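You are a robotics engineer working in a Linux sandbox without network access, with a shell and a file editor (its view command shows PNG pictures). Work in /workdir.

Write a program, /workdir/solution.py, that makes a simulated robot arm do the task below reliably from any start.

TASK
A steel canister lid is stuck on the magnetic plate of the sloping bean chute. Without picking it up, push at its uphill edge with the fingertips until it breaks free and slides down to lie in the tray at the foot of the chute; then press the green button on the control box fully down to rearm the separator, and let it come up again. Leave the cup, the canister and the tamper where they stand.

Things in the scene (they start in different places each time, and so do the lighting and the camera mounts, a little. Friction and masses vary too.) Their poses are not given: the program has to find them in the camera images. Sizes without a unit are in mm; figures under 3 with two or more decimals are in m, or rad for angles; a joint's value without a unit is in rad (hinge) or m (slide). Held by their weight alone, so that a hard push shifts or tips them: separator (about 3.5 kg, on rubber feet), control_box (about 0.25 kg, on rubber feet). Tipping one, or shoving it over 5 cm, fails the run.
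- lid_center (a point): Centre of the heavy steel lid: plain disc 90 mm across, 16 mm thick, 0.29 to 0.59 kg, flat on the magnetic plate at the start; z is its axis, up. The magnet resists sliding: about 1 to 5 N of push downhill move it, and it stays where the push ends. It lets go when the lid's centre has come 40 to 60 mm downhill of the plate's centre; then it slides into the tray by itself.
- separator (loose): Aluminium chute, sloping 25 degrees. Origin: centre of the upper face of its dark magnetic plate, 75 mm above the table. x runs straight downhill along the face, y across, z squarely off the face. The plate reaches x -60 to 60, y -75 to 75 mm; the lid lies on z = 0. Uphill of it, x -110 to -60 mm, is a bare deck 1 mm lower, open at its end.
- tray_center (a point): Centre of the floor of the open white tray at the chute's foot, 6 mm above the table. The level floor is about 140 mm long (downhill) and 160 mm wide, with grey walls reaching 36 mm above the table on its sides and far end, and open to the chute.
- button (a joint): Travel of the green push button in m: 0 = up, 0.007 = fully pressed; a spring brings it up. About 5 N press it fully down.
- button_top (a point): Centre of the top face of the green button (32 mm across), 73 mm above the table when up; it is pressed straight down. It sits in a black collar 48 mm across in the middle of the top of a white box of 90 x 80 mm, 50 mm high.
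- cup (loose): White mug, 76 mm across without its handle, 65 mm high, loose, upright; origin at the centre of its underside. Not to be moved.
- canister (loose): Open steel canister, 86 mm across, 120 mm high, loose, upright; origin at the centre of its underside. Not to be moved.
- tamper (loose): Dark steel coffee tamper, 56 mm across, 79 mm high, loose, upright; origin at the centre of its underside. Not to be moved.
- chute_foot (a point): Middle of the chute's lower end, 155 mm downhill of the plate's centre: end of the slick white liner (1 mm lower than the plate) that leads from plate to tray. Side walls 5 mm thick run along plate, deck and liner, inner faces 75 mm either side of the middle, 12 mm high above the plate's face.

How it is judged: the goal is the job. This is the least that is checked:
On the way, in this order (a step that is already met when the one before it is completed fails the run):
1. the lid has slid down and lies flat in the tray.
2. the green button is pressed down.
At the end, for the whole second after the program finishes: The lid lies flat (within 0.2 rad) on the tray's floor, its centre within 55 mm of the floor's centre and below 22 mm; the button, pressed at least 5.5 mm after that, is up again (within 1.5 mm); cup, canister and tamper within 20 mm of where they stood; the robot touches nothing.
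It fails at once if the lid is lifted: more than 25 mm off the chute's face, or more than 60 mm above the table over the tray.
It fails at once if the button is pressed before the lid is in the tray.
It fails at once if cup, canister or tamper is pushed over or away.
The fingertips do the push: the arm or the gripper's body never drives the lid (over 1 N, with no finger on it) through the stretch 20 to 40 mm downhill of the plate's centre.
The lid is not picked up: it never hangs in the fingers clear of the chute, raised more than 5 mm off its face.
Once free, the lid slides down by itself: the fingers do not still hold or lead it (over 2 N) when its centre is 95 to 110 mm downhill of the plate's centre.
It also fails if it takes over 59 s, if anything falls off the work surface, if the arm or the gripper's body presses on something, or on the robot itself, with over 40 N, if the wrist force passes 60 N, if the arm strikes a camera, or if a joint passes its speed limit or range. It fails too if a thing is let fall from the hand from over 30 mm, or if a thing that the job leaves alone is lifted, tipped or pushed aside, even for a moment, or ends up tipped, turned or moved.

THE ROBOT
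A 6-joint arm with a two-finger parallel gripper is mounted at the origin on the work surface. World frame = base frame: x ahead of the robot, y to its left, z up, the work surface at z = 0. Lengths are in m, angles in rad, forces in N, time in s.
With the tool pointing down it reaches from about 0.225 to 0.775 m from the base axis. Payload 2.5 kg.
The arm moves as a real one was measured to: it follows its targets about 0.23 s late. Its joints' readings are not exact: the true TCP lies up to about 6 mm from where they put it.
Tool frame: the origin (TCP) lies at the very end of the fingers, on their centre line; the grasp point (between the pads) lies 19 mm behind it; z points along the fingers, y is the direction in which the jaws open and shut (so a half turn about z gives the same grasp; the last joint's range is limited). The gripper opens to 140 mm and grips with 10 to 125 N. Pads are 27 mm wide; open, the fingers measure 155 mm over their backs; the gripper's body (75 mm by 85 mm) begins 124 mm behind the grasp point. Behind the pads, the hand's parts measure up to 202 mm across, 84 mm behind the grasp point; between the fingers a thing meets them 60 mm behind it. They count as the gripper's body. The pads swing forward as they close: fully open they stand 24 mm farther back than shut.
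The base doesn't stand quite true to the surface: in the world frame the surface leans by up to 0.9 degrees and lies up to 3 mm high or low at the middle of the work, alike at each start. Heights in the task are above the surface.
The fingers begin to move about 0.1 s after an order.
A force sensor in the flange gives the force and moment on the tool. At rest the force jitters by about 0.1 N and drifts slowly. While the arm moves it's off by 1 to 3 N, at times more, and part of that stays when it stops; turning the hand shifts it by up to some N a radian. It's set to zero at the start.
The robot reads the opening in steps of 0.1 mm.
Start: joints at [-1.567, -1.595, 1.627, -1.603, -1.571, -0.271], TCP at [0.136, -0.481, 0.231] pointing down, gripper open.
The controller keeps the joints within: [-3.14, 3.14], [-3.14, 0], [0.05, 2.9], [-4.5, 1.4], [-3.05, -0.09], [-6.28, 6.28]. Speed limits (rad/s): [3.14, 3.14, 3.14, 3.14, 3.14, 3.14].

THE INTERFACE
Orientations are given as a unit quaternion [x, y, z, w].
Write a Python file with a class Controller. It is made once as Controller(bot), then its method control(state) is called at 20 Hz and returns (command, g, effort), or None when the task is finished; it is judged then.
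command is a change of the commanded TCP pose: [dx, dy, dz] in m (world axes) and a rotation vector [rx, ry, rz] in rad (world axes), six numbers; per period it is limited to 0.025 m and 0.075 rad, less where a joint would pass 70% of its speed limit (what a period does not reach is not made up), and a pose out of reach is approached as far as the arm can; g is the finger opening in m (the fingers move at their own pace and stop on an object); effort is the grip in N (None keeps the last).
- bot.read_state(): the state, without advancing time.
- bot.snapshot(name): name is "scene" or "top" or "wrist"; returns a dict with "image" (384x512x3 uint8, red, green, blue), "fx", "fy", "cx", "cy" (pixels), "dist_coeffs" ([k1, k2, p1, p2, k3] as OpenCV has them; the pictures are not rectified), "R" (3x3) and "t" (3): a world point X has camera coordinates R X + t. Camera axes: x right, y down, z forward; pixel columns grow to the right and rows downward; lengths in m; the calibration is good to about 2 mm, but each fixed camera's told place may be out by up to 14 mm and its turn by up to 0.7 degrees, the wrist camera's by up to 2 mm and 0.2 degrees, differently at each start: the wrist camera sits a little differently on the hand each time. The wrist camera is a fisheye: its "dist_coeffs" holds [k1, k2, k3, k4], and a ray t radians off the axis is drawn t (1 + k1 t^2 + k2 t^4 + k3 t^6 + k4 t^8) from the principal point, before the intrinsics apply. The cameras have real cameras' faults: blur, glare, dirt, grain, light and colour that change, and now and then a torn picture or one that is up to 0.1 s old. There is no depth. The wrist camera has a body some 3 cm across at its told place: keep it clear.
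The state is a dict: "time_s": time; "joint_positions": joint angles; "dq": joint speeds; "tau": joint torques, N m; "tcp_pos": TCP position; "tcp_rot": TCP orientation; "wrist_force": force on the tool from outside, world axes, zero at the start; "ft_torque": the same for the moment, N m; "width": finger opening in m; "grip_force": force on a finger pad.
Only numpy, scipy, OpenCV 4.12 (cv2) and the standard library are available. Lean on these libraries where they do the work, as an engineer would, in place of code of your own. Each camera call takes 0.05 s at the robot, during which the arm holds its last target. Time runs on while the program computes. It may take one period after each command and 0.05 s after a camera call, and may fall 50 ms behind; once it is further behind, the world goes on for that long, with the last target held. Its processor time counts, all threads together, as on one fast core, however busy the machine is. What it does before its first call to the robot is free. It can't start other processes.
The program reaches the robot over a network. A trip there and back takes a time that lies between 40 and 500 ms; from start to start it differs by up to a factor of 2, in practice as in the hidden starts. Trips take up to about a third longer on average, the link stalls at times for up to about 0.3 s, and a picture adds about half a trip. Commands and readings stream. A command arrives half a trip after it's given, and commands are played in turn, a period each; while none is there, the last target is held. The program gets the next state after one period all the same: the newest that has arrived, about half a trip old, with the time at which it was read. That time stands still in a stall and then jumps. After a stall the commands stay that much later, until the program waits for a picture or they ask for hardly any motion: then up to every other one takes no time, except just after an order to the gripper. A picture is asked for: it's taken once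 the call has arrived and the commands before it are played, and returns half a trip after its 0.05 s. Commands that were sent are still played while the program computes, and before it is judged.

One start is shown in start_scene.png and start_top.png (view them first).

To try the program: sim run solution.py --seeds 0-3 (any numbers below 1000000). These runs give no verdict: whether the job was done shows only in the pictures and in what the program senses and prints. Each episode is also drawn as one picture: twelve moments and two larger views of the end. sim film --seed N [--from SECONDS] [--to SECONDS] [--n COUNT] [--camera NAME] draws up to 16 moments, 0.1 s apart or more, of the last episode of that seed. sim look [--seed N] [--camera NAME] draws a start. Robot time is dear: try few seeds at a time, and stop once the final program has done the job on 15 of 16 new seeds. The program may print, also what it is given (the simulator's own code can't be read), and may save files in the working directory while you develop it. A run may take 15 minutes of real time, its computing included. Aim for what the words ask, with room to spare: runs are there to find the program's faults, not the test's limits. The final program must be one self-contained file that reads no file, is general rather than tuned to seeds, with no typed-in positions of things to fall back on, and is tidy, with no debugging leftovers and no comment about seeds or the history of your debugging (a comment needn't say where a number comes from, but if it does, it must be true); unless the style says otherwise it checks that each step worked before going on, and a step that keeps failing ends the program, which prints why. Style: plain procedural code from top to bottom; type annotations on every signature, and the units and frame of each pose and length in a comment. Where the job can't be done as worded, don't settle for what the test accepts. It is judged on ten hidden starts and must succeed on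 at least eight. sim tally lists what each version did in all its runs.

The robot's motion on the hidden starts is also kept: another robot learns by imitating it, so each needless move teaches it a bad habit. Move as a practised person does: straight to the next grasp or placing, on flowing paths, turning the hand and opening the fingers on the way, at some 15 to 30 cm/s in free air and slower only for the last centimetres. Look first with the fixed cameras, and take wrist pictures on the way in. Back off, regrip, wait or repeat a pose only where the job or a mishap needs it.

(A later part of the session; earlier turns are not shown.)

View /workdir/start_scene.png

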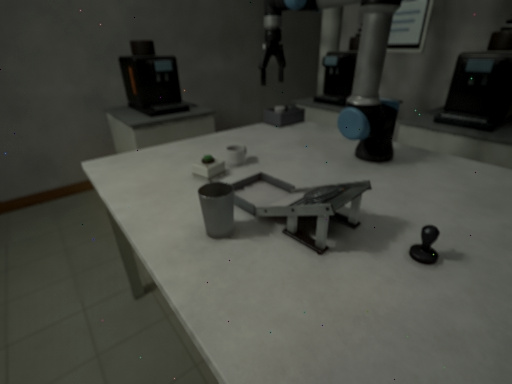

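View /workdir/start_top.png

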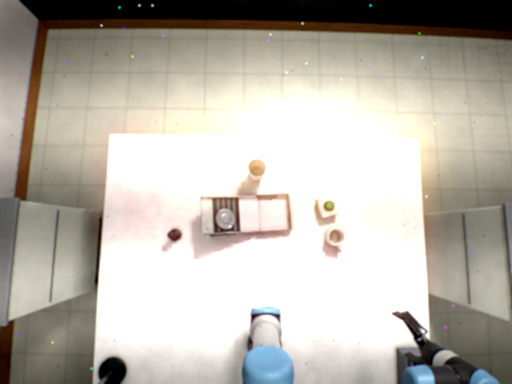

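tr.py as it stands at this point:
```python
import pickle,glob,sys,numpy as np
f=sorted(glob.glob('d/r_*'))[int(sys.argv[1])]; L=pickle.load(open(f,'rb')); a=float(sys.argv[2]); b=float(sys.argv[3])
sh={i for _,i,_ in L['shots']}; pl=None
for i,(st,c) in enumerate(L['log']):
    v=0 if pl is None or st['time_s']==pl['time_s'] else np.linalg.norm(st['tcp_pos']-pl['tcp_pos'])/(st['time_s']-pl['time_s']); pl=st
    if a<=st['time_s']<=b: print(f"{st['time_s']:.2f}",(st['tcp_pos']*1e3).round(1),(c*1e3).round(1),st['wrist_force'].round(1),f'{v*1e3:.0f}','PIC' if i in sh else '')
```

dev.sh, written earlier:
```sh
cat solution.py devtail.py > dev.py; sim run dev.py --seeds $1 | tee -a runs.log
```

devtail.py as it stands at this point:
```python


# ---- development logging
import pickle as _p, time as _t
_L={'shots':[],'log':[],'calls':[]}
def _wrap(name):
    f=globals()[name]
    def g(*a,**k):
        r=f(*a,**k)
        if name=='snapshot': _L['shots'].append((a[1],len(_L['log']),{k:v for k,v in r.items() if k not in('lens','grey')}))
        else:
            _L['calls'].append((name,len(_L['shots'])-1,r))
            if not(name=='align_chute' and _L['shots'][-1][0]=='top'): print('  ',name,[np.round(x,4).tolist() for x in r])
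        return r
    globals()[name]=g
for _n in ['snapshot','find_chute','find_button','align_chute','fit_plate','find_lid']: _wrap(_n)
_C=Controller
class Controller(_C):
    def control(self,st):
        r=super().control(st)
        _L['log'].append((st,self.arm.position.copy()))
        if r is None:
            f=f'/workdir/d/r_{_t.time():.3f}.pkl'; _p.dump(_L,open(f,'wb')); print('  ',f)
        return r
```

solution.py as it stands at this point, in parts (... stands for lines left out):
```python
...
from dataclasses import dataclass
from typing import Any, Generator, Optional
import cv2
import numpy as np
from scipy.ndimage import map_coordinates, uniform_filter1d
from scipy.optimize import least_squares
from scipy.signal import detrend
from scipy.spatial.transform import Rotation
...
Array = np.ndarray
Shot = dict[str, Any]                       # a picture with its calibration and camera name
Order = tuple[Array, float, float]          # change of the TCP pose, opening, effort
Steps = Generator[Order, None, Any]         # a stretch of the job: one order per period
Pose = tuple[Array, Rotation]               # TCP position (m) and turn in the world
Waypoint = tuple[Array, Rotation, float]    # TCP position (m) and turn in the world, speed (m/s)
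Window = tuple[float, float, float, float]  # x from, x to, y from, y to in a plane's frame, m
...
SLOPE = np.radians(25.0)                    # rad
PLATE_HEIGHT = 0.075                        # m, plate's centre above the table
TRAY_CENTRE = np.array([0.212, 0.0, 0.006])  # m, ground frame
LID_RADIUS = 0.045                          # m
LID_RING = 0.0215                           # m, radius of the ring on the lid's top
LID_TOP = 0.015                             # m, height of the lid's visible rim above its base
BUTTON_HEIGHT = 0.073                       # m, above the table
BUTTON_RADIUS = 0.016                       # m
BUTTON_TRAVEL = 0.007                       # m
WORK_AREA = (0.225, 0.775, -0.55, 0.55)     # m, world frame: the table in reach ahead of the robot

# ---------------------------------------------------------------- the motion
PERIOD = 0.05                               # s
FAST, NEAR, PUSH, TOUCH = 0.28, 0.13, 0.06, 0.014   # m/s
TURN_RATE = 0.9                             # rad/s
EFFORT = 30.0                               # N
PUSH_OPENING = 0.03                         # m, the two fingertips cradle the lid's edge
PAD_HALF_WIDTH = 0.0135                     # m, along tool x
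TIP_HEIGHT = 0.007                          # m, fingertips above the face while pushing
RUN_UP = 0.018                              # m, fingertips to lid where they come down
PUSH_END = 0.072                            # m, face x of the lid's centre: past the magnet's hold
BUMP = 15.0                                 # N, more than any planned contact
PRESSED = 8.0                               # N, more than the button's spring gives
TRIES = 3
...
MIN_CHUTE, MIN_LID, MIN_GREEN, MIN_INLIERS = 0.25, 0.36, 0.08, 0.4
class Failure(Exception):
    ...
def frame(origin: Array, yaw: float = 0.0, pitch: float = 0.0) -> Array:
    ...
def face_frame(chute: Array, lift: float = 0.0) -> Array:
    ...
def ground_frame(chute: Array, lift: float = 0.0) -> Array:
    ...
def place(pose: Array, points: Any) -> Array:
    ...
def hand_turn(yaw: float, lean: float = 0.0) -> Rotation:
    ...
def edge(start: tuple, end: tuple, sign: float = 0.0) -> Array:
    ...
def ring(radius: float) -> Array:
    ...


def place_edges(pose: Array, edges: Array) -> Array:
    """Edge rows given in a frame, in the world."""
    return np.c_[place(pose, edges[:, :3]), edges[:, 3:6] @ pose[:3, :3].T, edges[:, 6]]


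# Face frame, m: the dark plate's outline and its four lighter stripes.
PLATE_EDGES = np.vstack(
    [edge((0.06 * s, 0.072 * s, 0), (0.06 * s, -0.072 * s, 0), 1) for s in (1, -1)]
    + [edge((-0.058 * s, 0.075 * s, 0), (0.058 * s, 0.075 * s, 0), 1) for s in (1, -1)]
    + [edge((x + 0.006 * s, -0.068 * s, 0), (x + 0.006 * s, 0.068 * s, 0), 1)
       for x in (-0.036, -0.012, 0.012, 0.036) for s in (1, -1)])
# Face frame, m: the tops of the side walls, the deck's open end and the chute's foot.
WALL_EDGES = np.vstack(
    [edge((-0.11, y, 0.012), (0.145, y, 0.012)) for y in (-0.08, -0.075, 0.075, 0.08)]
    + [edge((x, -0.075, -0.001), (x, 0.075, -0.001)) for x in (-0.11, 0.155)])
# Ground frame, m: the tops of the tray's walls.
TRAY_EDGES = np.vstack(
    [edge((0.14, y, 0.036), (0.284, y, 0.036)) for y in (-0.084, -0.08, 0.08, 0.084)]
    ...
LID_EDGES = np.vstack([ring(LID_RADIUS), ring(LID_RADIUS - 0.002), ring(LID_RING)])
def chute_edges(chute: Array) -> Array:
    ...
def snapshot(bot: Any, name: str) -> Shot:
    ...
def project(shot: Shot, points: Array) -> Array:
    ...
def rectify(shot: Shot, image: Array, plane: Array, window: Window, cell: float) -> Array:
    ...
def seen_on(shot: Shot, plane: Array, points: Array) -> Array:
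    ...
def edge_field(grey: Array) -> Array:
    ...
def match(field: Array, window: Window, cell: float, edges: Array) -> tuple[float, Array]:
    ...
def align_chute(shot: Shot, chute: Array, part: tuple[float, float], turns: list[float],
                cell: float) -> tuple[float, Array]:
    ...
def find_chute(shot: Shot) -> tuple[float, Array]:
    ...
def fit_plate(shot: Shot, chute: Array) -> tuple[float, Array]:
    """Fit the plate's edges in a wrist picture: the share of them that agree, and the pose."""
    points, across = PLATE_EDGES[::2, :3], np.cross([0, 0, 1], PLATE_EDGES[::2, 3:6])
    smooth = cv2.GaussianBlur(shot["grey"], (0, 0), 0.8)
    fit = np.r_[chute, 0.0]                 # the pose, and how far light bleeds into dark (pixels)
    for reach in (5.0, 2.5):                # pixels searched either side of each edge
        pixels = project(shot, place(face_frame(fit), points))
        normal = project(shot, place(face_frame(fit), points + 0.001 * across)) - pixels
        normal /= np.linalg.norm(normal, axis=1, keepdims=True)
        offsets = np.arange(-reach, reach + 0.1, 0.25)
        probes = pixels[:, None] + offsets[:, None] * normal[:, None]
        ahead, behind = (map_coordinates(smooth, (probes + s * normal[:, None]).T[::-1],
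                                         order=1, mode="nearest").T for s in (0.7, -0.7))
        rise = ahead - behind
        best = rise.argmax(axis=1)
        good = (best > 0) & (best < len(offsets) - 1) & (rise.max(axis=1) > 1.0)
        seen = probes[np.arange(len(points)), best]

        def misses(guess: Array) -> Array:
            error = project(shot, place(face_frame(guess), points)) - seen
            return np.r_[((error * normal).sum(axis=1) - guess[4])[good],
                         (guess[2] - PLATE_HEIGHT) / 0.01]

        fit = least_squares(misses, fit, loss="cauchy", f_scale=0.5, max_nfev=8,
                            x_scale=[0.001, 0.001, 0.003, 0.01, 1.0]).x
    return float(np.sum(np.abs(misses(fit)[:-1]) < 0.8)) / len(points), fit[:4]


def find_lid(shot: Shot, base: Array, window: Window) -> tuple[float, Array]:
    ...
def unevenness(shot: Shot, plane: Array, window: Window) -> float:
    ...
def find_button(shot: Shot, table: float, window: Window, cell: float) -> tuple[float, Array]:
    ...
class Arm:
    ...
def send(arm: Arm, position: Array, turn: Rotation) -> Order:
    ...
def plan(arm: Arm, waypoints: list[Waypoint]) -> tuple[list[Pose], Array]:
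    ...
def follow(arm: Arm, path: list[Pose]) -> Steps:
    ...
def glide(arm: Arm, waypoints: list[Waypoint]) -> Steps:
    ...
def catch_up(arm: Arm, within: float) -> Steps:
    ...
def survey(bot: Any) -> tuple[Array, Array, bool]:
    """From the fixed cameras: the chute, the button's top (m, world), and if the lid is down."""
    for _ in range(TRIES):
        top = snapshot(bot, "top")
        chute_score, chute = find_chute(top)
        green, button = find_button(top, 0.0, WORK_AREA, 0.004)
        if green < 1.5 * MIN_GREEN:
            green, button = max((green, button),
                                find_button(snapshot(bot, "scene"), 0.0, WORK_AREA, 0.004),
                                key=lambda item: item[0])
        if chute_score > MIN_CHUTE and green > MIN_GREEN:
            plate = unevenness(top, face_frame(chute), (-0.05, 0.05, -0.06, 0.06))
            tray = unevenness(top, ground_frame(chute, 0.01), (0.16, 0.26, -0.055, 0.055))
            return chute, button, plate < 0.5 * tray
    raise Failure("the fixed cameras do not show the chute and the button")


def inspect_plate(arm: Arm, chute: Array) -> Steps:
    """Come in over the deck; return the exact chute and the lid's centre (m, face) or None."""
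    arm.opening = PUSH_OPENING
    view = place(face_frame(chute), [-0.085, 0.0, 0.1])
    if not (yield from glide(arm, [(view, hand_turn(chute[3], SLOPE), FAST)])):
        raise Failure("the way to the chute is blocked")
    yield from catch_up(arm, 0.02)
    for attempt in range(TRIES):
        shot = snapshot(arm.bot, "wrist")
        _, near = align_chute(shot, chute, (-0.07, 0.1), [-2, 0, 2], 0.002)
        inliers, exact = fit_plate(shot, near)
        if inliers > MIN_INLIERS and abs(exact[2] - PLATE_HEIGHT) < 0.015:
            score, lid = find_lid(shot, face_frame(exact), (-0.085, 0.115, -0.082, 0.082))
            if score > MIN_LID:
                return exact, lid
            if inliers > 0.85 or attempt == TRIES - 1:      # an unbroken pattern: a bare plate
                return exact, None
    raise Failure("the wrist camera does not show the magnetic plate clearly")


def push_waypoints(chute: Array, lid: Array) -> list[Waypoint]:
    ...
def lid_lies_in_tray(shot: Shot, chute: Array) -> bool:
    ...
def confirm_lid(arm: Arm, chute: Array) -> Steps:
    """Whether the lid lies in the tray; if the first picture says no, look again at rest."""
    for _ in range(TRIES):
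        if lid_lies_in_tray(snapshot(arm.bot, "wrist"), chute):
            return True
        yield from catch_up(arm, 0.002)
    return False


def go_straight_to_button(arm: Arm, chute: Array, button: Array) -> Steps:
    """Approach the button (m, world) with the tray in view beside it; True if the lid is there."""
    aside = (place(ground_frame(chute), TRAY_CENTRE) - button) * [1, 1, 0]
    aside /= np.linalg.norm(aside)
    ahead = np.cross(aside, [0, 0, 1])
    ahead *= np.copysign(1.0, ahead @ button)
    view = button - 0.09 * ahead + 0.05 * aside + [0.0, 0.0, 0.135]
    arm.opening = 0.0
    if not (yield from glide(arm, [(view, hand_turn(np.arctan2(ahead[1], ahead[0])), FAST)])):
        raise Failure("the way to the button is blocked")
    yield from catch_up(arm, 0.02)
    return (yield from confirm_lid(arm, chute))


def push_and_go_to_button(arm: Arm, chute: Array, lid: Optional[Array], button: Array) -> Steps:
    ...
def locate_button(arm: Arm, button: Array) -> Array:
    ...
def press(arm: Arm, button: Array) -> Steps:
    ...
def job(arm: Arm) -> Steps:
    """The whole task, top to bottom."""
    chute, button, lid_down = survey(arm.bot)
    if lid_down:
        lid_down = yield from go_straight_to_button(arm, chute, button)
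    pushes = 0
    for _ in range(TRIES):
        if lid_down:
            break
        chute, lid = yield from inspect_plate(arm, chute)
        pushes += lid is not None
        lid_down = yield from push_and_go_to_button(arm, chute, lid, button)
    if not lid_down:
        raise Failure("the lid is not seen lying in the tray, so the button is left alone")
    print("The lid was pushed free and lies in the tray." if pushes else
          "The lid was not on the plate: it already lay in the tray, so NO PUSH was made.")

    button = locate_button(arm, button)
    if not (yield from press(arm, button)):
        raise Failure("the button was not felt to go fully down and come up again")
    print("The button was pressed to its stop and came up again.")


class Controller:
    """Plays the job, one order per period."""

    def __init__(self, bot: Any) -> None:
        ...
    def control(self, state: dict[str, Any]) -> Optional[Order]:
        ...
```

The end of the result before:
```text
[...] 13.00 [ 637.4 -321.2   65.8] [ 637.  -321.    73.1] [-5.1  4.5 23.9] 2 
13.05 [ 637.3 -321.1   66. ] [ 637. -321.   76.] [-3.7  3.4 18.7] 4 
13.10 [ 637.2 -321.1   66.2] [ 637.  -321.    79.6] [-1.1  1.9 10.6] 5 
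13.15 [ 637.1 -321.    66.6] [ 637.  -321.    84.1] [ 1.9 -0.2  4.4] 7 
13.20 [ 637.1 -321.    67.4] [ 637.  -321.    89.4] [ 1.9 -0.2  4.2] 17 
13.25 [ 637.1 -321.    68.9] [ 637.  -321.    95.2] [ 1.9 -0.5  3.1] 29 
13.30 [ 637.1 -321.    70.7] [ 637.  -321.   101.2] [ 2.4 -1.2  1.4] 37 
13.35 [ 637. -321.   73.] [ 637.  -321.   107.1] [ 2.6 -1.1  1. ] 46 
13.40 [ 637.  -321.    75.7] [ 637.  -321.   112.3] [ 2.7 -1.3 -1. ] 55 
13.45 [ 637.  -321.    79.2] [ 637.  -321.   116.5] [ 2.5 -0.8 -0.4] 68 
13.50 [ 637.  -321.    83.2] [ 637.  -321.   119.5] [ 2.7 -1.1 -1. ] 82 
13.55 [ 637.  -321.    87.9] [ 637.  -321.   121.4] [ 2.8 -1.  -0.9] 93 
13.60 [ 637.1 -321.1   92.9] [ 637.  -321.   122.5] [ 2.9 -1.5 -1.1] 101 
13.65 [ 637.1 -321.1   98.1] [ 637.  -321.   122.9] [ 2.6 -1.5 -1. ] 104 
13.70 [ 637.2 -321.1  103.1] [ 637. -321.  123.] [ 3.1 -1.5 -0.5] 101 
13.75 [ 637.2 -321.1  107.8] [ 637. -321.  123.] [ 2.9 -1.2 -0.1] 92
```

```bash
cd /workdir; sim film --seed 0 --from 5.4 --to 7.65 --n 16 --camera wrist | tee /tmp/o; cp $(awk '{print $2}' /tmp/o) m2.png
cat > t_fit.py <<'E'
import solution as S, cv2,numpy as np,pickle,glob,sys
class B:
    def __init__(s,d): s.d=d
    def snapshot(s,n): return s.d
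L=pickle.load(open(sorted(glob.glob('d/r_*'))[-1],'rb'))
ims=[]
for n,i,r in L['calls']:
    if n=='fit_plate':
        sh=S.snapshot(B(L['shots'][i][2]),'wrist'); im=cv2.resize(sh['image'][...,::-1],None,fx=3,fy=3,interpolation=cv2.INTER_CUBIC)
        for p in S.project(sh,S.chute_edges(r[1])[:,:3]): cv2.circle(im,tuple((p*3+1).round().astype(int)),1,(0,0,255))
        cv2.imwrite('m.png',im[:800,300:1300])
E
python3 t_fit.py
```

View /workdir/m2.png

View /workdir/m.png

```text
picture: /workdir/pics/part_1_0.png
```

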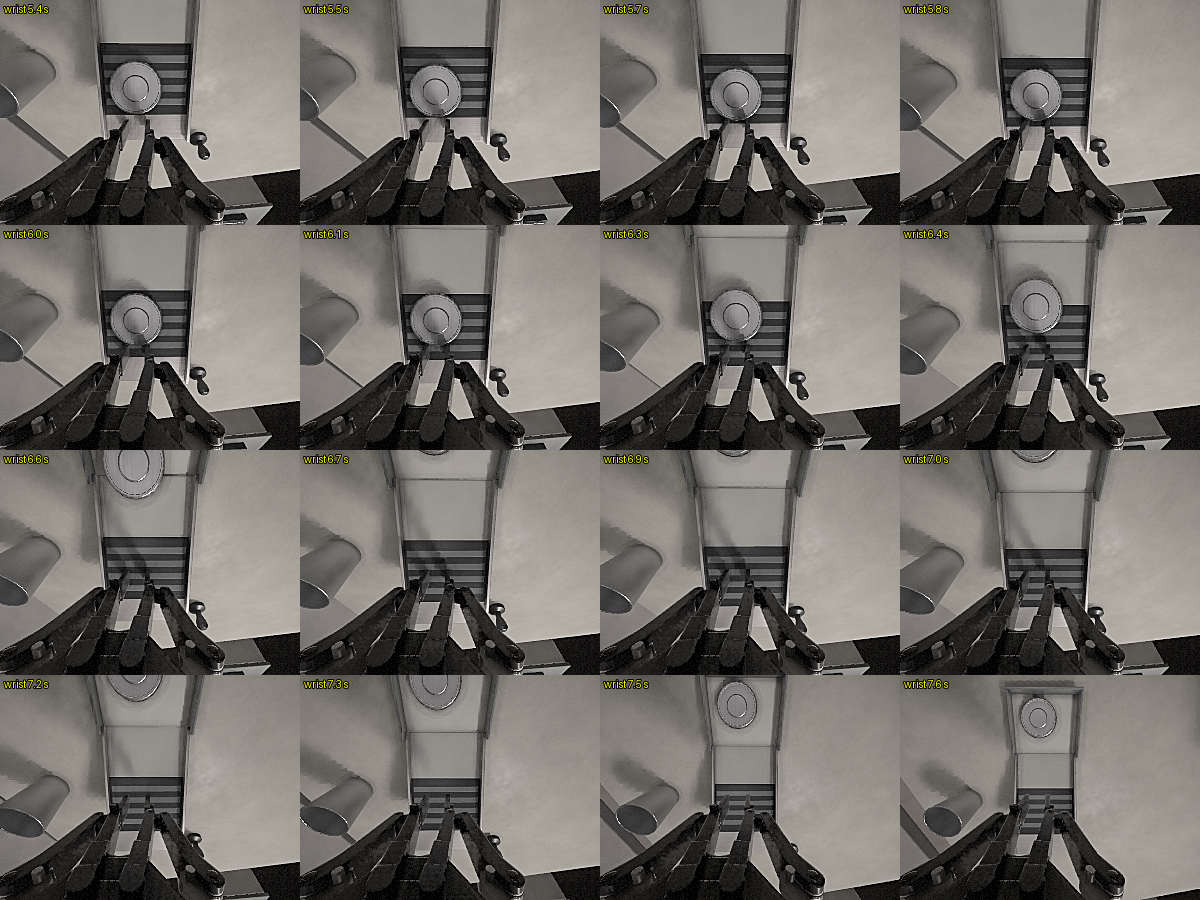

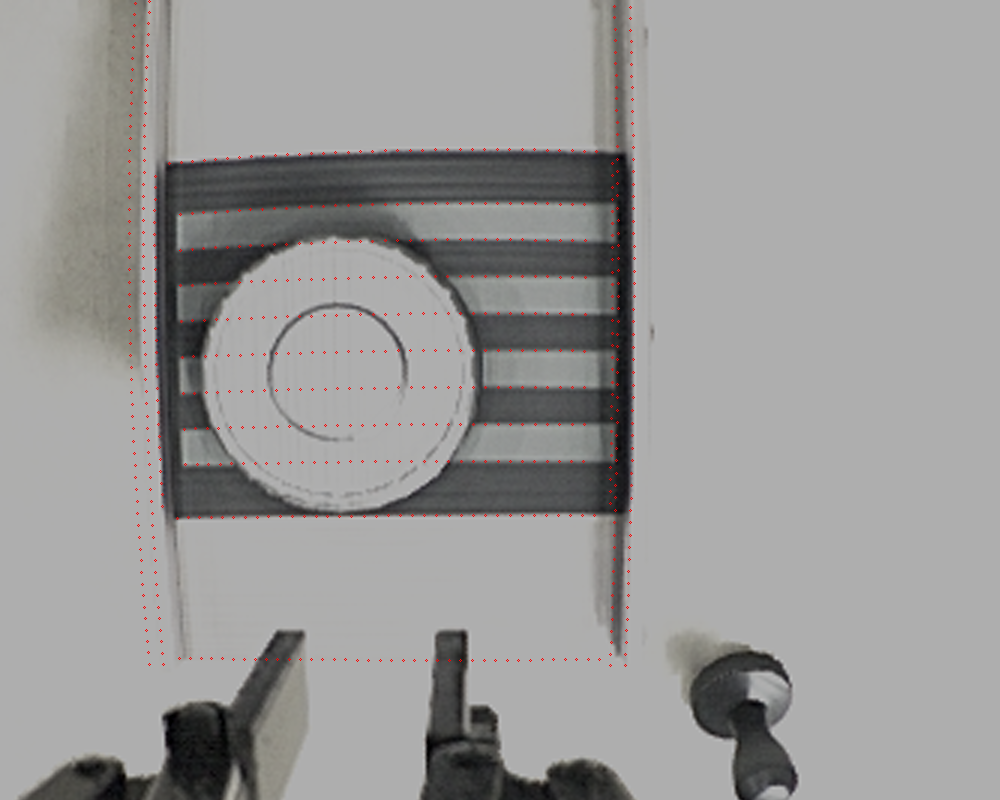

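```bash
cd /workdir; python3 - <<'E'
s=open('solution.py').read()
a=s.index('# Face frame, m: the dark plate'); b=s.index('# Face frame, m: the tops of the side')
s=s[:a]+'''# Face frame, m: the dark plate's two ends, and the outlines of its four lighter stripes.
STRIPES = [(x, s) for x in (-0.036, -0.012, 0.012, 0.036) for s in (1, -1)]
PLATE_EDGES = np.vstack(
    [edge((0.06 * s, -0.068 * s, 0), (0.06 * s, 0.068 * s, 0), -1) for s in (1, -1)]
    + [edge((x + 0.006 * s, -0.068 * s, 0), (x + 0.006 * s, 0.068 * s, 0), 1) for x, s in STRIPES]
    + [edge((x + 0.004 * s, 0.072 * s, 0), (x - 0.004 * s, 0.072 * s, 0), 1) for x, s in STRIPES])
'''+s[b:]
s=s.replace("PLATE_EDGES[::2, :3], np.cross([0, 0, 1], PLATE_EDGES[::2, 3:6])","PLATE_EDGES[:, :3], PLATE_EDGES[:, 6:] * np.cross([0, 0, 1], PLATE_EDGES[:, 3:6])")
s=s.replace("catch_up(arm, 0.02)\n    for attempt","catch_up(arm, SETTLED)\n    for attempt")
s=s.replace("catch_up(arm, 0.02)\n    return (yield","catch_up(arm, SETTLED)\n    return (yield")
s=s.replace("blocked\")\n    yield from catch_up(arm, 0.02)","blocked\")\n    yield from catch_up(arm, SETTLED)")
s=s.replace("0.28, 0.13, 0.06, 0.014 ","0.28, 0.15, 0.06, 0.02  ")
s=s.replace("EFFORT = 30.0 ","SETTLED = 0.01                              # m behind its target, the hand is slow enough to aim\nEFFORT = 30.0 ")
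s=s.replace("BUTTON_TRAVEL = 0.007                       # m\n","BUTTON_FORCE = 5.0                          # N, at the end of its travel\nBUTTON_SPRING = 550.0                       # N/m\n")
a=s.index('def press'); b=s.index('def job')
s=s[:a]+'''def spring_felt(trace: list[tuple[float, float]], bottom: float) -> float:
    """Mean force (N) 2 to 4 mm above the bottom (m) in a trace of (TCP height, upward force)."""
    heights, forces = np.transpose(sorted(trace))
    return float(np.interp(bottom + np.array([0.002, 0.003, 0.004]), heights, forces).mean())


def press(arm: Arm, button: Array) -> Steps:
    """Press the button's top (m, world) to its stop and lift off; True if it went and came."""
    up = np.array([0.0, 0.0, 1.0])
    path, marks = plan(arm, [(button + 0.04 * up, arm.turn, FAST),
                             (button + 0.016 * up, arm.turn, NEAR), (button, arm.turn, TOUCH)])
    if not (yield from follow(arm, path[:marks[1] + 4])):
        return False

    # Down. The target leads the lagging hand by about the travel that the spring's force says
    # is left, so the hand meets the stop gently.
    idle, down, force = [], [], 0.0
    for _ in range(100):
        height = arm.state["tcp_pos"][2]
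        if height > button[2] + 0.008 or not idle:
            idle.append(arm.state["wrist_force"][2])
            rest = float(np.median(idle[-5:]))
        force = arm.state["wrist_force"][2] - rest
        down.append((height, force))
        if force > PRESSED or height < button[2] - 0.02:
            break
        lead = max((BUTTON_FORCE - force) / BUTTON_SPRING + 0.0006, 0.0014)
        step = np.clip(height - lead - arm.position[2], -TOUCH * PERIOD, TOUCH * PERIOD)
        yield send(arm, arm.position + step * up, arm.turn)

    # Up, slowly while the button follows the fingertips.
    bottom = np.r_[arm.position[:2], height]
    path, _ = plan(arm, [(bottom + 0.008 * up, arm.turn, PUSH), (bottom + 0.06 * up, arm.turn, NEAR)])
    back = []
    for position, turn in path:
        back.append((arm.state["tcp_pos"][2], arm.state["wrist_force"][2] - rest))
        yield send(arm, position, turn)
    yield from catch_up(arm, 0.03)
    return force > PRESSED and spring_felt(down, height) > 1.5 and spring_felt(back, height) > 0.6


'''+s[b:]
s=s.replace('''    button = locate_button(arm, button)
    if not (yield from press(arm, button)):
        raise Failure("the button was not felt to go fully down and come up again")
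    print("The button was pressed to its stop and came up again.")
''','''    for _ in range(TRIES):
        button = locate_button(arm, button)
        if (yield from press(arm, button)):
            print("The button was pressed to its stop and came up again.")
            return
        yield from catch_up(arm, 0.002)
    raise Failure("the button was not felt to go fully down and come up again")
''')
open('solution.py','w').write(s)
t=open('devtail.py').read()
t=t.replace("'find_lid']","'find_lid','spring_felt']").replace("for x in r]","for x in (r if isinstance(r,tuple) else [r])]")
open('devtail.py','w').write(t)
E
for s in 3 12 29 66; do bash dev.sh $s; done; python3 tr.py -4 2 20
```

```text
seed 3: ran (8.66 s, 0.38 s of it while the program computed)
  peaks (forces smoothed over 0.04 s; joint_speed as a share of its limit): {'wrist_N': 12.79, 'joint_speed': 0.15}
  printed:
       find_chute [0.5202, [0.5267, 0.1119, 0.075, -1.501]]
       find_button [0.5001, [0.617, -0.298, 0.073]]
       align_chute [0.6388, [0.5222, 0.1176, 0.075, -1.501]]
       find_lid [0.5646, [0.006, -0.001]]
    The lid was not on the plate: it already lay in the tray, so NO PUSH was made.
       find_button [0.2829, [0.619, -0.2945, 0.073]]
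       spring_felt [3.7386]
       spring_felt [2.5222]
    The button was pressed to its stop and came up again.
       /workdir/d/r_1799220880.737.pkl
seed 3 drawn, picture: /workdir/pics/film_6_3.png
1 run
seed 12: ran (11.88 s, 0.35 s of it while the program computed)
  peaks (forces smoothed over 0.04 s; joint_speed as a share of its limit): {'wrist_N': 16.2, 'joint_speed': 0.25}
  printed:
       find_chute [0.5318, [0.5416, 0.193, 0.075, -1.7802]]
       find_button [0.3549, [0.481, -0.258, 0.073]]
       align_chute [0.8837, [0.5377, 0.18, 0.075, -1.7453]]
       fit_plate [1.0, [0.538, 0.18, 0.0777, -1.7575]]
       find_lid [0.227, [-0.016, 0.033]]
       align_chute [0.527, [0.538, 0.18, 0.0777, -1.7575]]
       find_lid [0.6626, [0.01, -0.01]]
    The lid was not on the plate: it already lay in the tray, so NO PUSH was made.
       find_button [0.2744, [0.486, -0.2815, 0.073]]
       spring_felt [3.5921]
       spring_felt [2.6355]
    The button was pressed to its stop and came up again.
       /workdir/d/r_1799220891.415.pkl
seed 12 drawn, picture: /workdir/pics/film_7_12.png
1 run
seed 29: ran (11.67 s, 0.38 s of it while the program computed)
  peaks (forces smoothed over 0.04 s; joint_speed as a share of its limit): {'wrist_N': 17.32, 'joint_speed': 0.25}
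  printed:
       find_chute [0.4495, [0.5237, 0.1444, 0.075, -1.693]]
       find_button [0.8241, [0.445, -0.306, 0.073]]
       align_chute [0.8222, [0.5257, 0.1441, 0.075, -1.693]]
       fit_plate [0.9747, [0.5261, 0.142, 0.0778, -1.6997]]
       find_lid [0.1773, [-0.015, 0.035]]
       align_chute [0.4435, [0.5261, 0.142, 0.0778, -1.6997]]
       find_lid [0.5815, [0.016, -0.02]]
    The lid was not on the plate: it already lay in the tray, so NO PUSH was made.
       find_button [0.2728, [0.4425, -0.3115, 0.073]]
       spring_felt [3.4878]
       spring_felt [2.5004]
    The button was pressed to its stop and came up again.
       /workdir/d/r_1799220902.955.pkl
seed 29 drawn, picture: /workdir/pics/film_8_29.png
1 run
seed 66: ran (11.51 s, 0.36 s of it while the program computed)
  peaks (forces smoothed over 0.04 s; joint_speed as a share of its limit): {'wrist_N': 13.38, 'joint_speed': 0.24}
  printed:
       find_chute [0.4276, [0.555, 0.1551, 0.075, -1.4835]]
       find_button [0.5858, [0.597, -0.29, 0.073]]
       align_chute [0.813, [0.5847, 0.1597, 0.075, -1.4835]]
       fit_plate [1.0, [0.5804, 0.1585, 0.0763, -1.4888]]
       find_lid [0.2299, [0.015, -0.034]]
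       align_chute [0.3779, [0.5775, 0.1703, 0.0763, -1.4888]]
       find_lid [0.6118, [0.022, 0.012]]
    The lid was not on the plate: it already lay in the tray, so NO PUSH was made.
       find_button [0.0927, [0.6065, -0.2865, 0.073]]
       spring_felt [3.5879]
       spring_felt [2.5131]
    The button was pressed to its stop and came up again.
       /workdir/d/r_1799220913.038.pkl
seed 66 drawn, picture: /workdir/pics/film_9_66.png
1 run
2.00 [ 339.9 -375.9  218.8] [ 413.4 -336.4  214.2] [-1.9  0.2  0.4] 232 
2.06 [ 351.9 -369.6  218.1] [ 423.7 -331.   213.6] [-2.5  0.2  0. ] 232 
2.11 [ 362.1 -364.3  217.5] [ 434.  -325.6  213. ] [-2.6  0.3  0.3] 232 
2.16 [ 372.4 -358.9  216.9] [ 444.3 -320.3  212.3] [-2.2 -0.2 -0.3] 232 
2.21 [ 382.7 -353.6  216.2] [ 454.6 -314.9  211.7] [-1.7 -0.1 -0.3] 232 
2.26 [ 392.9 -348.2  215.6] [ 464.8 -309.5  211.1] [-0.7  0.  -0.7] 232 
2.31 [ 403.2 -342.8  215. ] [ 475.1 -304.2  210.4] [-1.  -0.3 -0.7] 232 
2.36 [ 413.5 -337.5  214.4] [ 484.9 -299.1  209.8] [-1.5  0.3 -0.7] 232 
2.41 [ 423.8 -332.1  213.8] [ 493.8 -294.4  209.3] [-2.1 -0.7  1.2] 232 
2.46 [ 434.  -326.8  213.2] [ 501.4 -290.5  208.8] [-2.5 -0.4  0.7] 232 
2.51 [ 444.3 -321.4  212.6] [ 507.3 -287.4  208.5] [-2.5 -0.7 -0.4] 232 
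2.55 [ 452.8 -317.   212.1] [ 511.3 -285.3  208.2] [-2.7 -0.6  0.2] 230 
2.61 [ 464.5 -310.9  211.4] [ 513.6 -284.1  208.1] [-1.7 -0.1 -1.1] 226 
2.66 [ 474.  -305.8  210.8] [ 514.7 -283.5  208. ] [-1.  -0.1 -1.4] 216 
2.71 [ 482.8 -301.1  210.2] [ 515.1 -283.3  208. ] [-1.4 -0.2 -0.8] 200 
2.76 [ 490.5 -296.9  209.7] [ 515.1 -283.3  208. ] [-1.2  0.1  0.1] 177 
2.81 [ 497.1 -293.4  209.2] [ 515.1 -283.3  208. ] [-1.2 -0.2 -0.5] 149 
2.86 [ 502.2 -290.5  208.9] [ 515.1 -283.3  208. ] [-1.2 -0.4 -0.3] 119 
2.91 [ 506.2 -288.3  208.6] [ 515.1 -283.3  208. ] [-2.  -0.2 -1.2] 91 
2.95 [ 508.6 -286.9  208.5] [ 515.5 -283.4  207.6] [-2.  -0.2 -0.7] 67 PIC
3.33 [ 514.8 -283.5  208. ] [ 516.7 -283.5  206.5] [-2.2 -0.8 -0.2] 19 
3.38 [ 514.9 -283.4  208. ] [ 519.2 -283.7  204.2] [-2.4 -0.7 -0.2] 2 
3.43 [ 515.  -283.4  208. ] [ 523.3 -284.2  200.5] [-2.4 -0.7 -0.3] 1 
3.48 [ 515.1 -283.4  208. ] [ 529.5 -284.9  194.8] [-2.1 -0.5 -0.4] 2 
3.53 [ 515.4 -283.4  207.7] [ 537.3 -285.7  187.7] [-2.5 -0.7 -0.1] 7 
3.58 [ 516.1 -283.5  207.1] [ 546.4 -286.7  179.4] [-3.1 -0.3  0. ] 19 
3.63 [ 517.5 -283.7  206. ] [ 556.3 -287.7  170.3] [-2.6 -0.5 -0.1] 37 
3.68 [ 520.  -284.   203.8] [ 566.6 -288.9  160.9] [-2.7 -0.3  0.8] 65 
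3.73 [ 523.6 -284.4  200.7] [ 576.9 -290.   151.5] [-2.8 -0.1  1.2] 97 
3.78 [ 528.6 -285.   196.3] [ 586.8 -291.   142.1] [-2.7 -0.4  1.2] 133 
3.83 [ 534.8 -285.8  190.7] [ 596.  -292.   132.9] [-2.5  0.3  0.5] 168 
3.88 [ 542.2 -286.7  184.1] [ 603.9 -292.9  124. ] [-2.8  0.2  0.6] 199 
3.93 [ 550.4 -287.7  176.7] [ 610.2 -293.6  115.5] [-2.1  0.2  1. ] 223 
3.98 [ 559.2 -288.7  168.6] [ 614.5 -294.   107.8] [-2.2 -1.   0.7] 240 
4.03 [ 568.3 -289.8  160.2] [ 617.1 -294.3  101.2] [-1.9 -0.9  0.3] 249 
4.08 [ 577.3 -290.8  151.4] [ 618.5 -294.4   95.7] [-2.2 -0.1  0.4] 252 
4.13 [ 585.9 -291.7  142.6] [ 619.  -294.5   91.6] [-1.2 -0.4 -0.5] 246 
4.17 [ 592.4 -292.3  135.3] [ 619.  -294.5   88.8] [-1.  -0.  -0.3] 235 
4.23 [ 600.2 -293.1  125.5] [ 619.  -294.5   86.8] [-0.7 -0.2 -0.5] 216 
4.28 [ 605.5 -293.5  117.7] [ 619.  -294.5   85.4] [-1.1 -0.2 -0.2] 190 
4.33 [ 609.6 -293.8  110.6] [ 619.  -294.5   86.4] [-2.  -1.3 -1. ] 163 
4.38 [ 612.6 -294.   104.5] [ 619.  -294.5   87.4] [-1.9 -0.7 -0.4] 136 
4.43 [ 614.6 -294.2   99.4] [ 619.  -294.5   88.4] [-1.9 -0.4 -0. ] 110 
4.48 [ 616.1 -294.3   95.4] [ 619.  -294.5   87.4] [-1.8  0.  -0.1] 85 
4.53 [ 617.  -294.3   92.3] [ 619.  -294.5   86.4] [-2.3 -0.2 -0.6] 64 
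4.58 [ 617.6 -294.3   90.4] [ 619.  -294.5   85.4] [-2.  -0.3 -0.1] 40 
4.63 [ 618.1 -294.4   89.4] [ 619.  -294.5   84.4] [-2.2 -0.  -0.1] 23 
4.68 [ 618.4 -294.4   88.8] [ 619.  -294.5   83.4] [-1.9 -0.   0.2] 14 
4.73 [ 618.6 -294.5   88.2] [ 619.  -294.5   82.4] [-2.2 -0.1  0.2] 12 
4.78 [ 618.8 -294.5   87.6] [ 619.  -294.5   81.4] [-2.  -0.4  0.2] 13 
4.83 [ 618.9 -294.5   86.8] [ 619.  -294.5   80.4] [-2.2  0.3  0. ] 15 
4.88 [ 618.9 -294.5   86. ] [ 619.  -294.5   79.4] [-2.2 -0.   0.4] 17 
4.93 [ 618.9 -294.5   85.1] [ 619.  -294.5   78.4] [-2.1 -0.1 -0. ] 17 
4.98 [ 619.  -294.5   84.2] [ 619.  -294.5   77.4] [-2.3 -0.  -0.2] 18 
5.03 [ 619.  -294.5   83.3] [ 619.  -294.5   76.4] [-1.8 -0.2 -0.3] 19 
5.08 [ 619.  -294.5   82.3] [ 619.  -294.5   75.4] [-1.6 -0.6  0.1] 19 
5.13 [ 619.  -294.5   81.3] [ 619.  -294.5   74.4] [-1.5 -0.4  0.1] 20 
5.18 [ 619.  -294.5   80.3] [ 619.  -294.5   73.4] [-1.8 -0.2 -0.1] 20 
5.23 [ 619.  -294.5   79.3] [ 619.  -294.5   72.4] [-1.8 -0.4 -0. ] 20 
5.28 [ 619.  -294.5   78.4] [ 619.  -294.5   71.4] [-1.7 -0.2 -0.4] 20 
5.33 [ 619.  -294.5   77.4] [ 619.  -294.5   70.4] [-1.5 -0.   0.2] 20 
5.38 [ 619.  -294.5   76.4] [ 619.  -294.5   69.4] [-1.5 -0.4  0.1] 20 
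5.43 [ 619.  -294.5   75.4] [ 619.  -294.5   68.4] [-1.8 -0.2  0.3] 20 
5.48 [ 619.  -294.5   74.4] [ 619.  -294.5   67.4] [-1.8 -0.5  0.3] 20 
5.53 [ 619.  -294.5   73.4] [ 619.  -294.5   66.4] [-1.6 -0.   1.4] 20 
5.58 [ 619.  -294.5   72.5] [ 619.  -294.5   66.5] [-2.2  0.2  2. ] 18 
5.63 [ 619.  -294.5   71.5] [ 619.  -294.5   66.4] [-2.2  0.   2.5] 19 
5.68 [ 619.1 -294.5   70.6] [ 619.  -294.5   66.5] [-2.6  0.3  3. ] 19 
5.73 [ 619.1 -294.5   69.6] [ 619.  -294.5   67.1] [-2.7  0.3  3.9] 19 
5.78 [ 619.1 -294.5   68.8] [ 619.  -294.5   66.1] [-2.4  0.2  3.8] 16 
5.83 [ 619.1 -294.5   68.2] [ 619.  -294.5   65.9] [-2.5  0.3  4.1] 12 
5.88 [ 619.1 -294.5   67.8] [ 619.  -294.5   65.6] [-2.8  0.9  4.1] 9 
5.93 [ 619.1 -294.5   67.5] [ 619.  -294.5   65.8] [-2.7  0.9  4.4] 5 
5.98 [ 619.1 -294.5   67.3] [ 619.  -294.5   65.9] [-3.1  0.9  4.7] 4 
6.03 [ 619.1 -294.5   67.1] [ 619.  -294.5   65.7] [-3.1  0.9  4.8] 5 
6.08 [ 619.1 -294.5   66.9] [ 619.  -294.5   65.3] [-3.3  0.8  4.4] 5 
6.13 [ 619.1 -294.5   66.7] [ 619.  -294.5   65.3] [-3.1  1.   4.9] 4 
6.18 [ 619.1 -294.5   66.5] [ 619.  -294.5   65.1] [-3.   0.9  5.1] 2 
6.23 [ 619.1 -294.5   66.4] [ 619.  -294.5   65. ] [-3.5  0.9  5.4] 2 
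6.28 [ 619.1 -294.6   66.4] [ 619.  -294.5   65. ] [-3.8  1.4  7.3] 1 
6.33 [ 619.1 -294.6   66.3] [ 619.  -294.5   65.1] [-4.5  1.6  8.6] 1 
6.38 [ 619.1 -294.6   66.3] [ 619.  -294.5   65.5] [-4.9  2.  10. ] 1 
6.43 [ 619.2 -294.6   66.3] [ 619.  -294.5   66.2] [-5.3  2.3 11.1] 1 
6.48 [ 619.2 -294.6   66.2] [ 619.  -294.5   67.5] [-5.8  2.6 12.1] 1 
6.53 [ 619.2 -294.6   66.2] [ 619.  -294.5   69.8] [-6.   2.6 12.4] 1 
6.58 [ 619.2 -294.6   66.3] [ 619.  -294.5   73.1] [-5.7  2.6 11.6] 0 
6.63 [ 619.1 -294.6   66.3] [ 619.  -294.5   77.5] [-4.6  2.3  9.1] 2 
6.68 [ 619.1 -294.5   66.5] [ 619.  -294.5   83. ] [-3.8  1.4  4.8] 4 
6.73 [ 619.1 -294.5   67. ] [ 619.  -294.5   89.3] [-2.8  1.   4.2] 11 
6.78 [ 619.  -294.5   68.2] [ 619.  -294.5   96.2] [-2.6  0.5  3.3] 24 
6.83 [ 619.  -294.5   70.1] [ 619.  -294.5  103.2] [-3.1  0.4  1.9] 38 
6.88 [ 619.  -294.5   72.8] [ 619.  -294.5  109.8] [-2.3 -0.1 -0. ] 54 
6.93 [ 619.  -294.5   76.3] [ 619.  -294.5  115.5] [-1.7 -0.2 -1.3] 69 
6.98 [ 619.  -294.5   80.6] [ 619.  -294.5  120.1] [-1.6  0.  -1.3] 87 
7.03 [ 619.  -294.5   85.8] [ 619.  -294.5  123.2] [-1.8 -0.8 -1.3] 103 
7.08 [ 619.1 -294.6   91.5] [ 619.  -294.5  125. ] [-1.4 -0.4 -0.9] 114 
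7.13 [ 619.1 -294.6   97.4] [ 619.  -294.5  126. ] [-1.2 -0.2 -1.9] 118 
7.18 [ 619.2 -294.7  103.2] [ 619.  -294.5  126.3] [-1.8 -0.1 -0.7] 116 
7.23 [ 619.2 -294.7  108.6] [ 619.  -294.5  126.3] [-1.3 -0.7 -0.6] 107 
7.28 [ 619.3 -294.7  113.2] [ 619.  -294.5  126.3] [-1.6 -0.7 -0.3] 93
```

```bash
cd /workdir; for s in 12 66; do f=$(sim film --seed $s --from 0 --to 3.5 --n 8 --camera top | awk '{print $2}'); cp $f f$s.png; done; python3 -c "
import cv2,numpy as np
a=[cv2.imread(f'f{s}.png') for s in (12,66)]; print(a[0].shape)
cv2.imwrite('m.png',np.vstack(a))"
```

View /workdir/m.png

```text
(900, 1200, 3)
```

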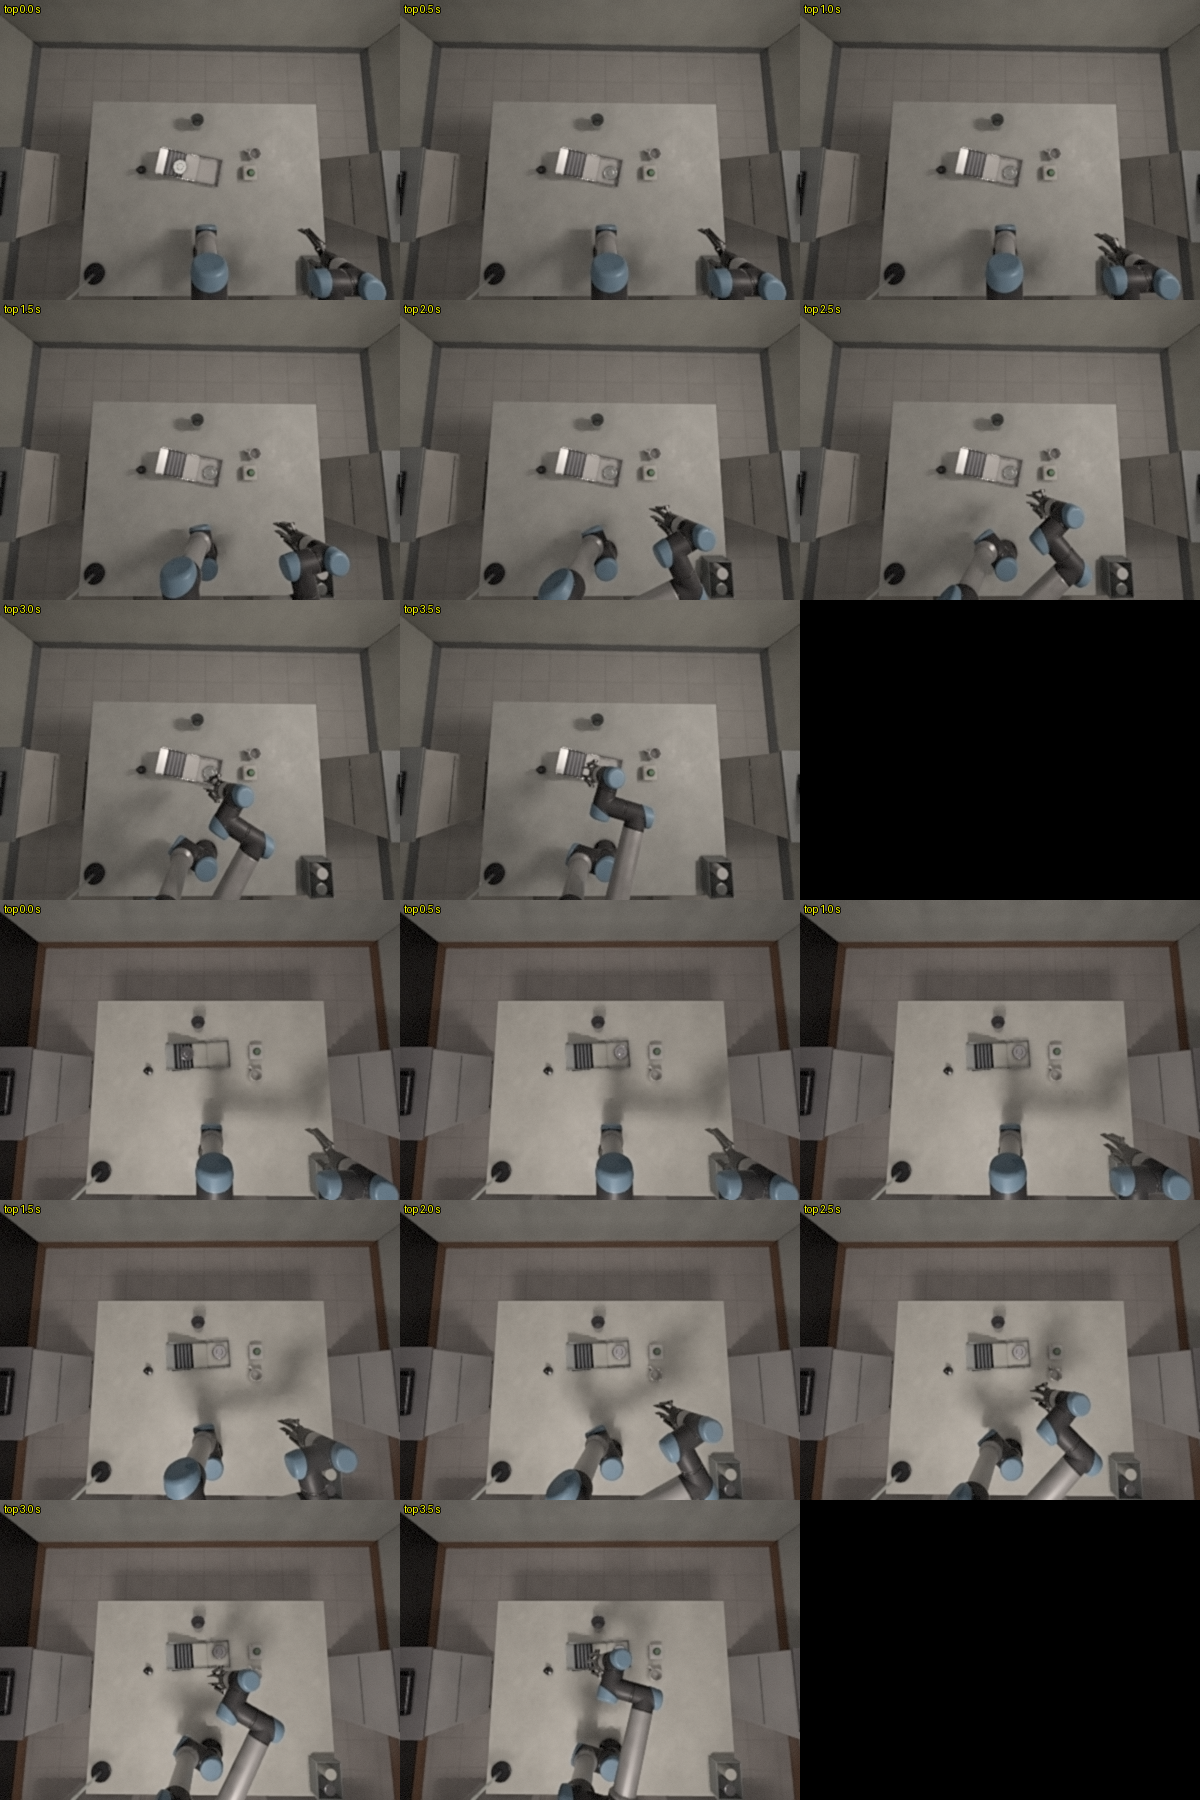

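```bash
cd /workdir; cat solution.py > touch.py; cat >> touch.py <<'E'

def job(arm):
    chute,button,_=survey(arm.bot)
    chute,lid=yield from inspect_plate(arm,chute)
    F=face_frame(chute); n=F[:3,2]; T=hand_turn(chute[3],SLOPE)
    yield from glide(arm,[(place(F,[-0.04,0,0.008]),T,NEAR)]); yield from catch_up(arm,.001)
    rest=arm.state['wrist_force']
    for i in range(70):
        if (arm.state['wrist_force']-rest)@n>2: break
        yield send(arm,arm.position-n*.0003,T)
    print('chute',chute.round(4),'touch at face',place(np.linalg.inv(F),arm.state['tcp_pos']).round(4))
    yield from glide(arm,[(place(F,[-0.04,0,0.03]),T,NEAR)])
E
sim run touch.py --seeds 1-3 | grep -v drawn
cat > shots.py <<'E'
import pickle,glob,sys,numpy as np,cv2
rows=[]
for f in sorted(glob.glob('d/r_*'))[-int(sys.argv[1]):]:
    L=pickle.load(open(f,'rb')); w=[s['image'][...,::-1] for n,_,s in L['shots'] if n=='wrist'][:3]
    rows.append(np.hstack(w+[w[0]*0]*(3-len(w))))
cv2.imwrite('m.png',np.vstack(rows))
E
python3 shots.py 4
```

View /workdir/m.png

```text
seed 1: ran (9.39 s, 0.35 s of it while the program computed)
  peaks (forces smoothed over 0.04 s; joint_speed as a share of its limit): {'wrist_N': 14.34, 'joint_speed': 0.2}
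  printed:
    chute [ 0.5559  0.1829  0.0783 -1.2927] touch at face [-0.04    0.     -0.0004]
seed 2: ran (8.86 s, 0.38 s of it while the program computed)
  peaks (forces smoothed over 0.04 s; joint_speed as a share of its limit): {'wrist_N': 21.19, 'joint_speed': 0.23}
  printed:
    chute [ 0.5384  0.1246  0.0765 -1.8117] touch at face [-0.04    0.0001  0.0011]
seed 3: ran (9.25 s, 0.37 s of it while the program computed)
  peaks (forces smoothed over 0.04 s; joint_speed as a share of its limit): {'wrist_N': 17.91, 'joint_speed': 0.2}
  printed:
    chute [ 0.5279  0.1167  0.0773 -1.5128] touch at face [-0.04    0.     -0.0007]
3 run
```

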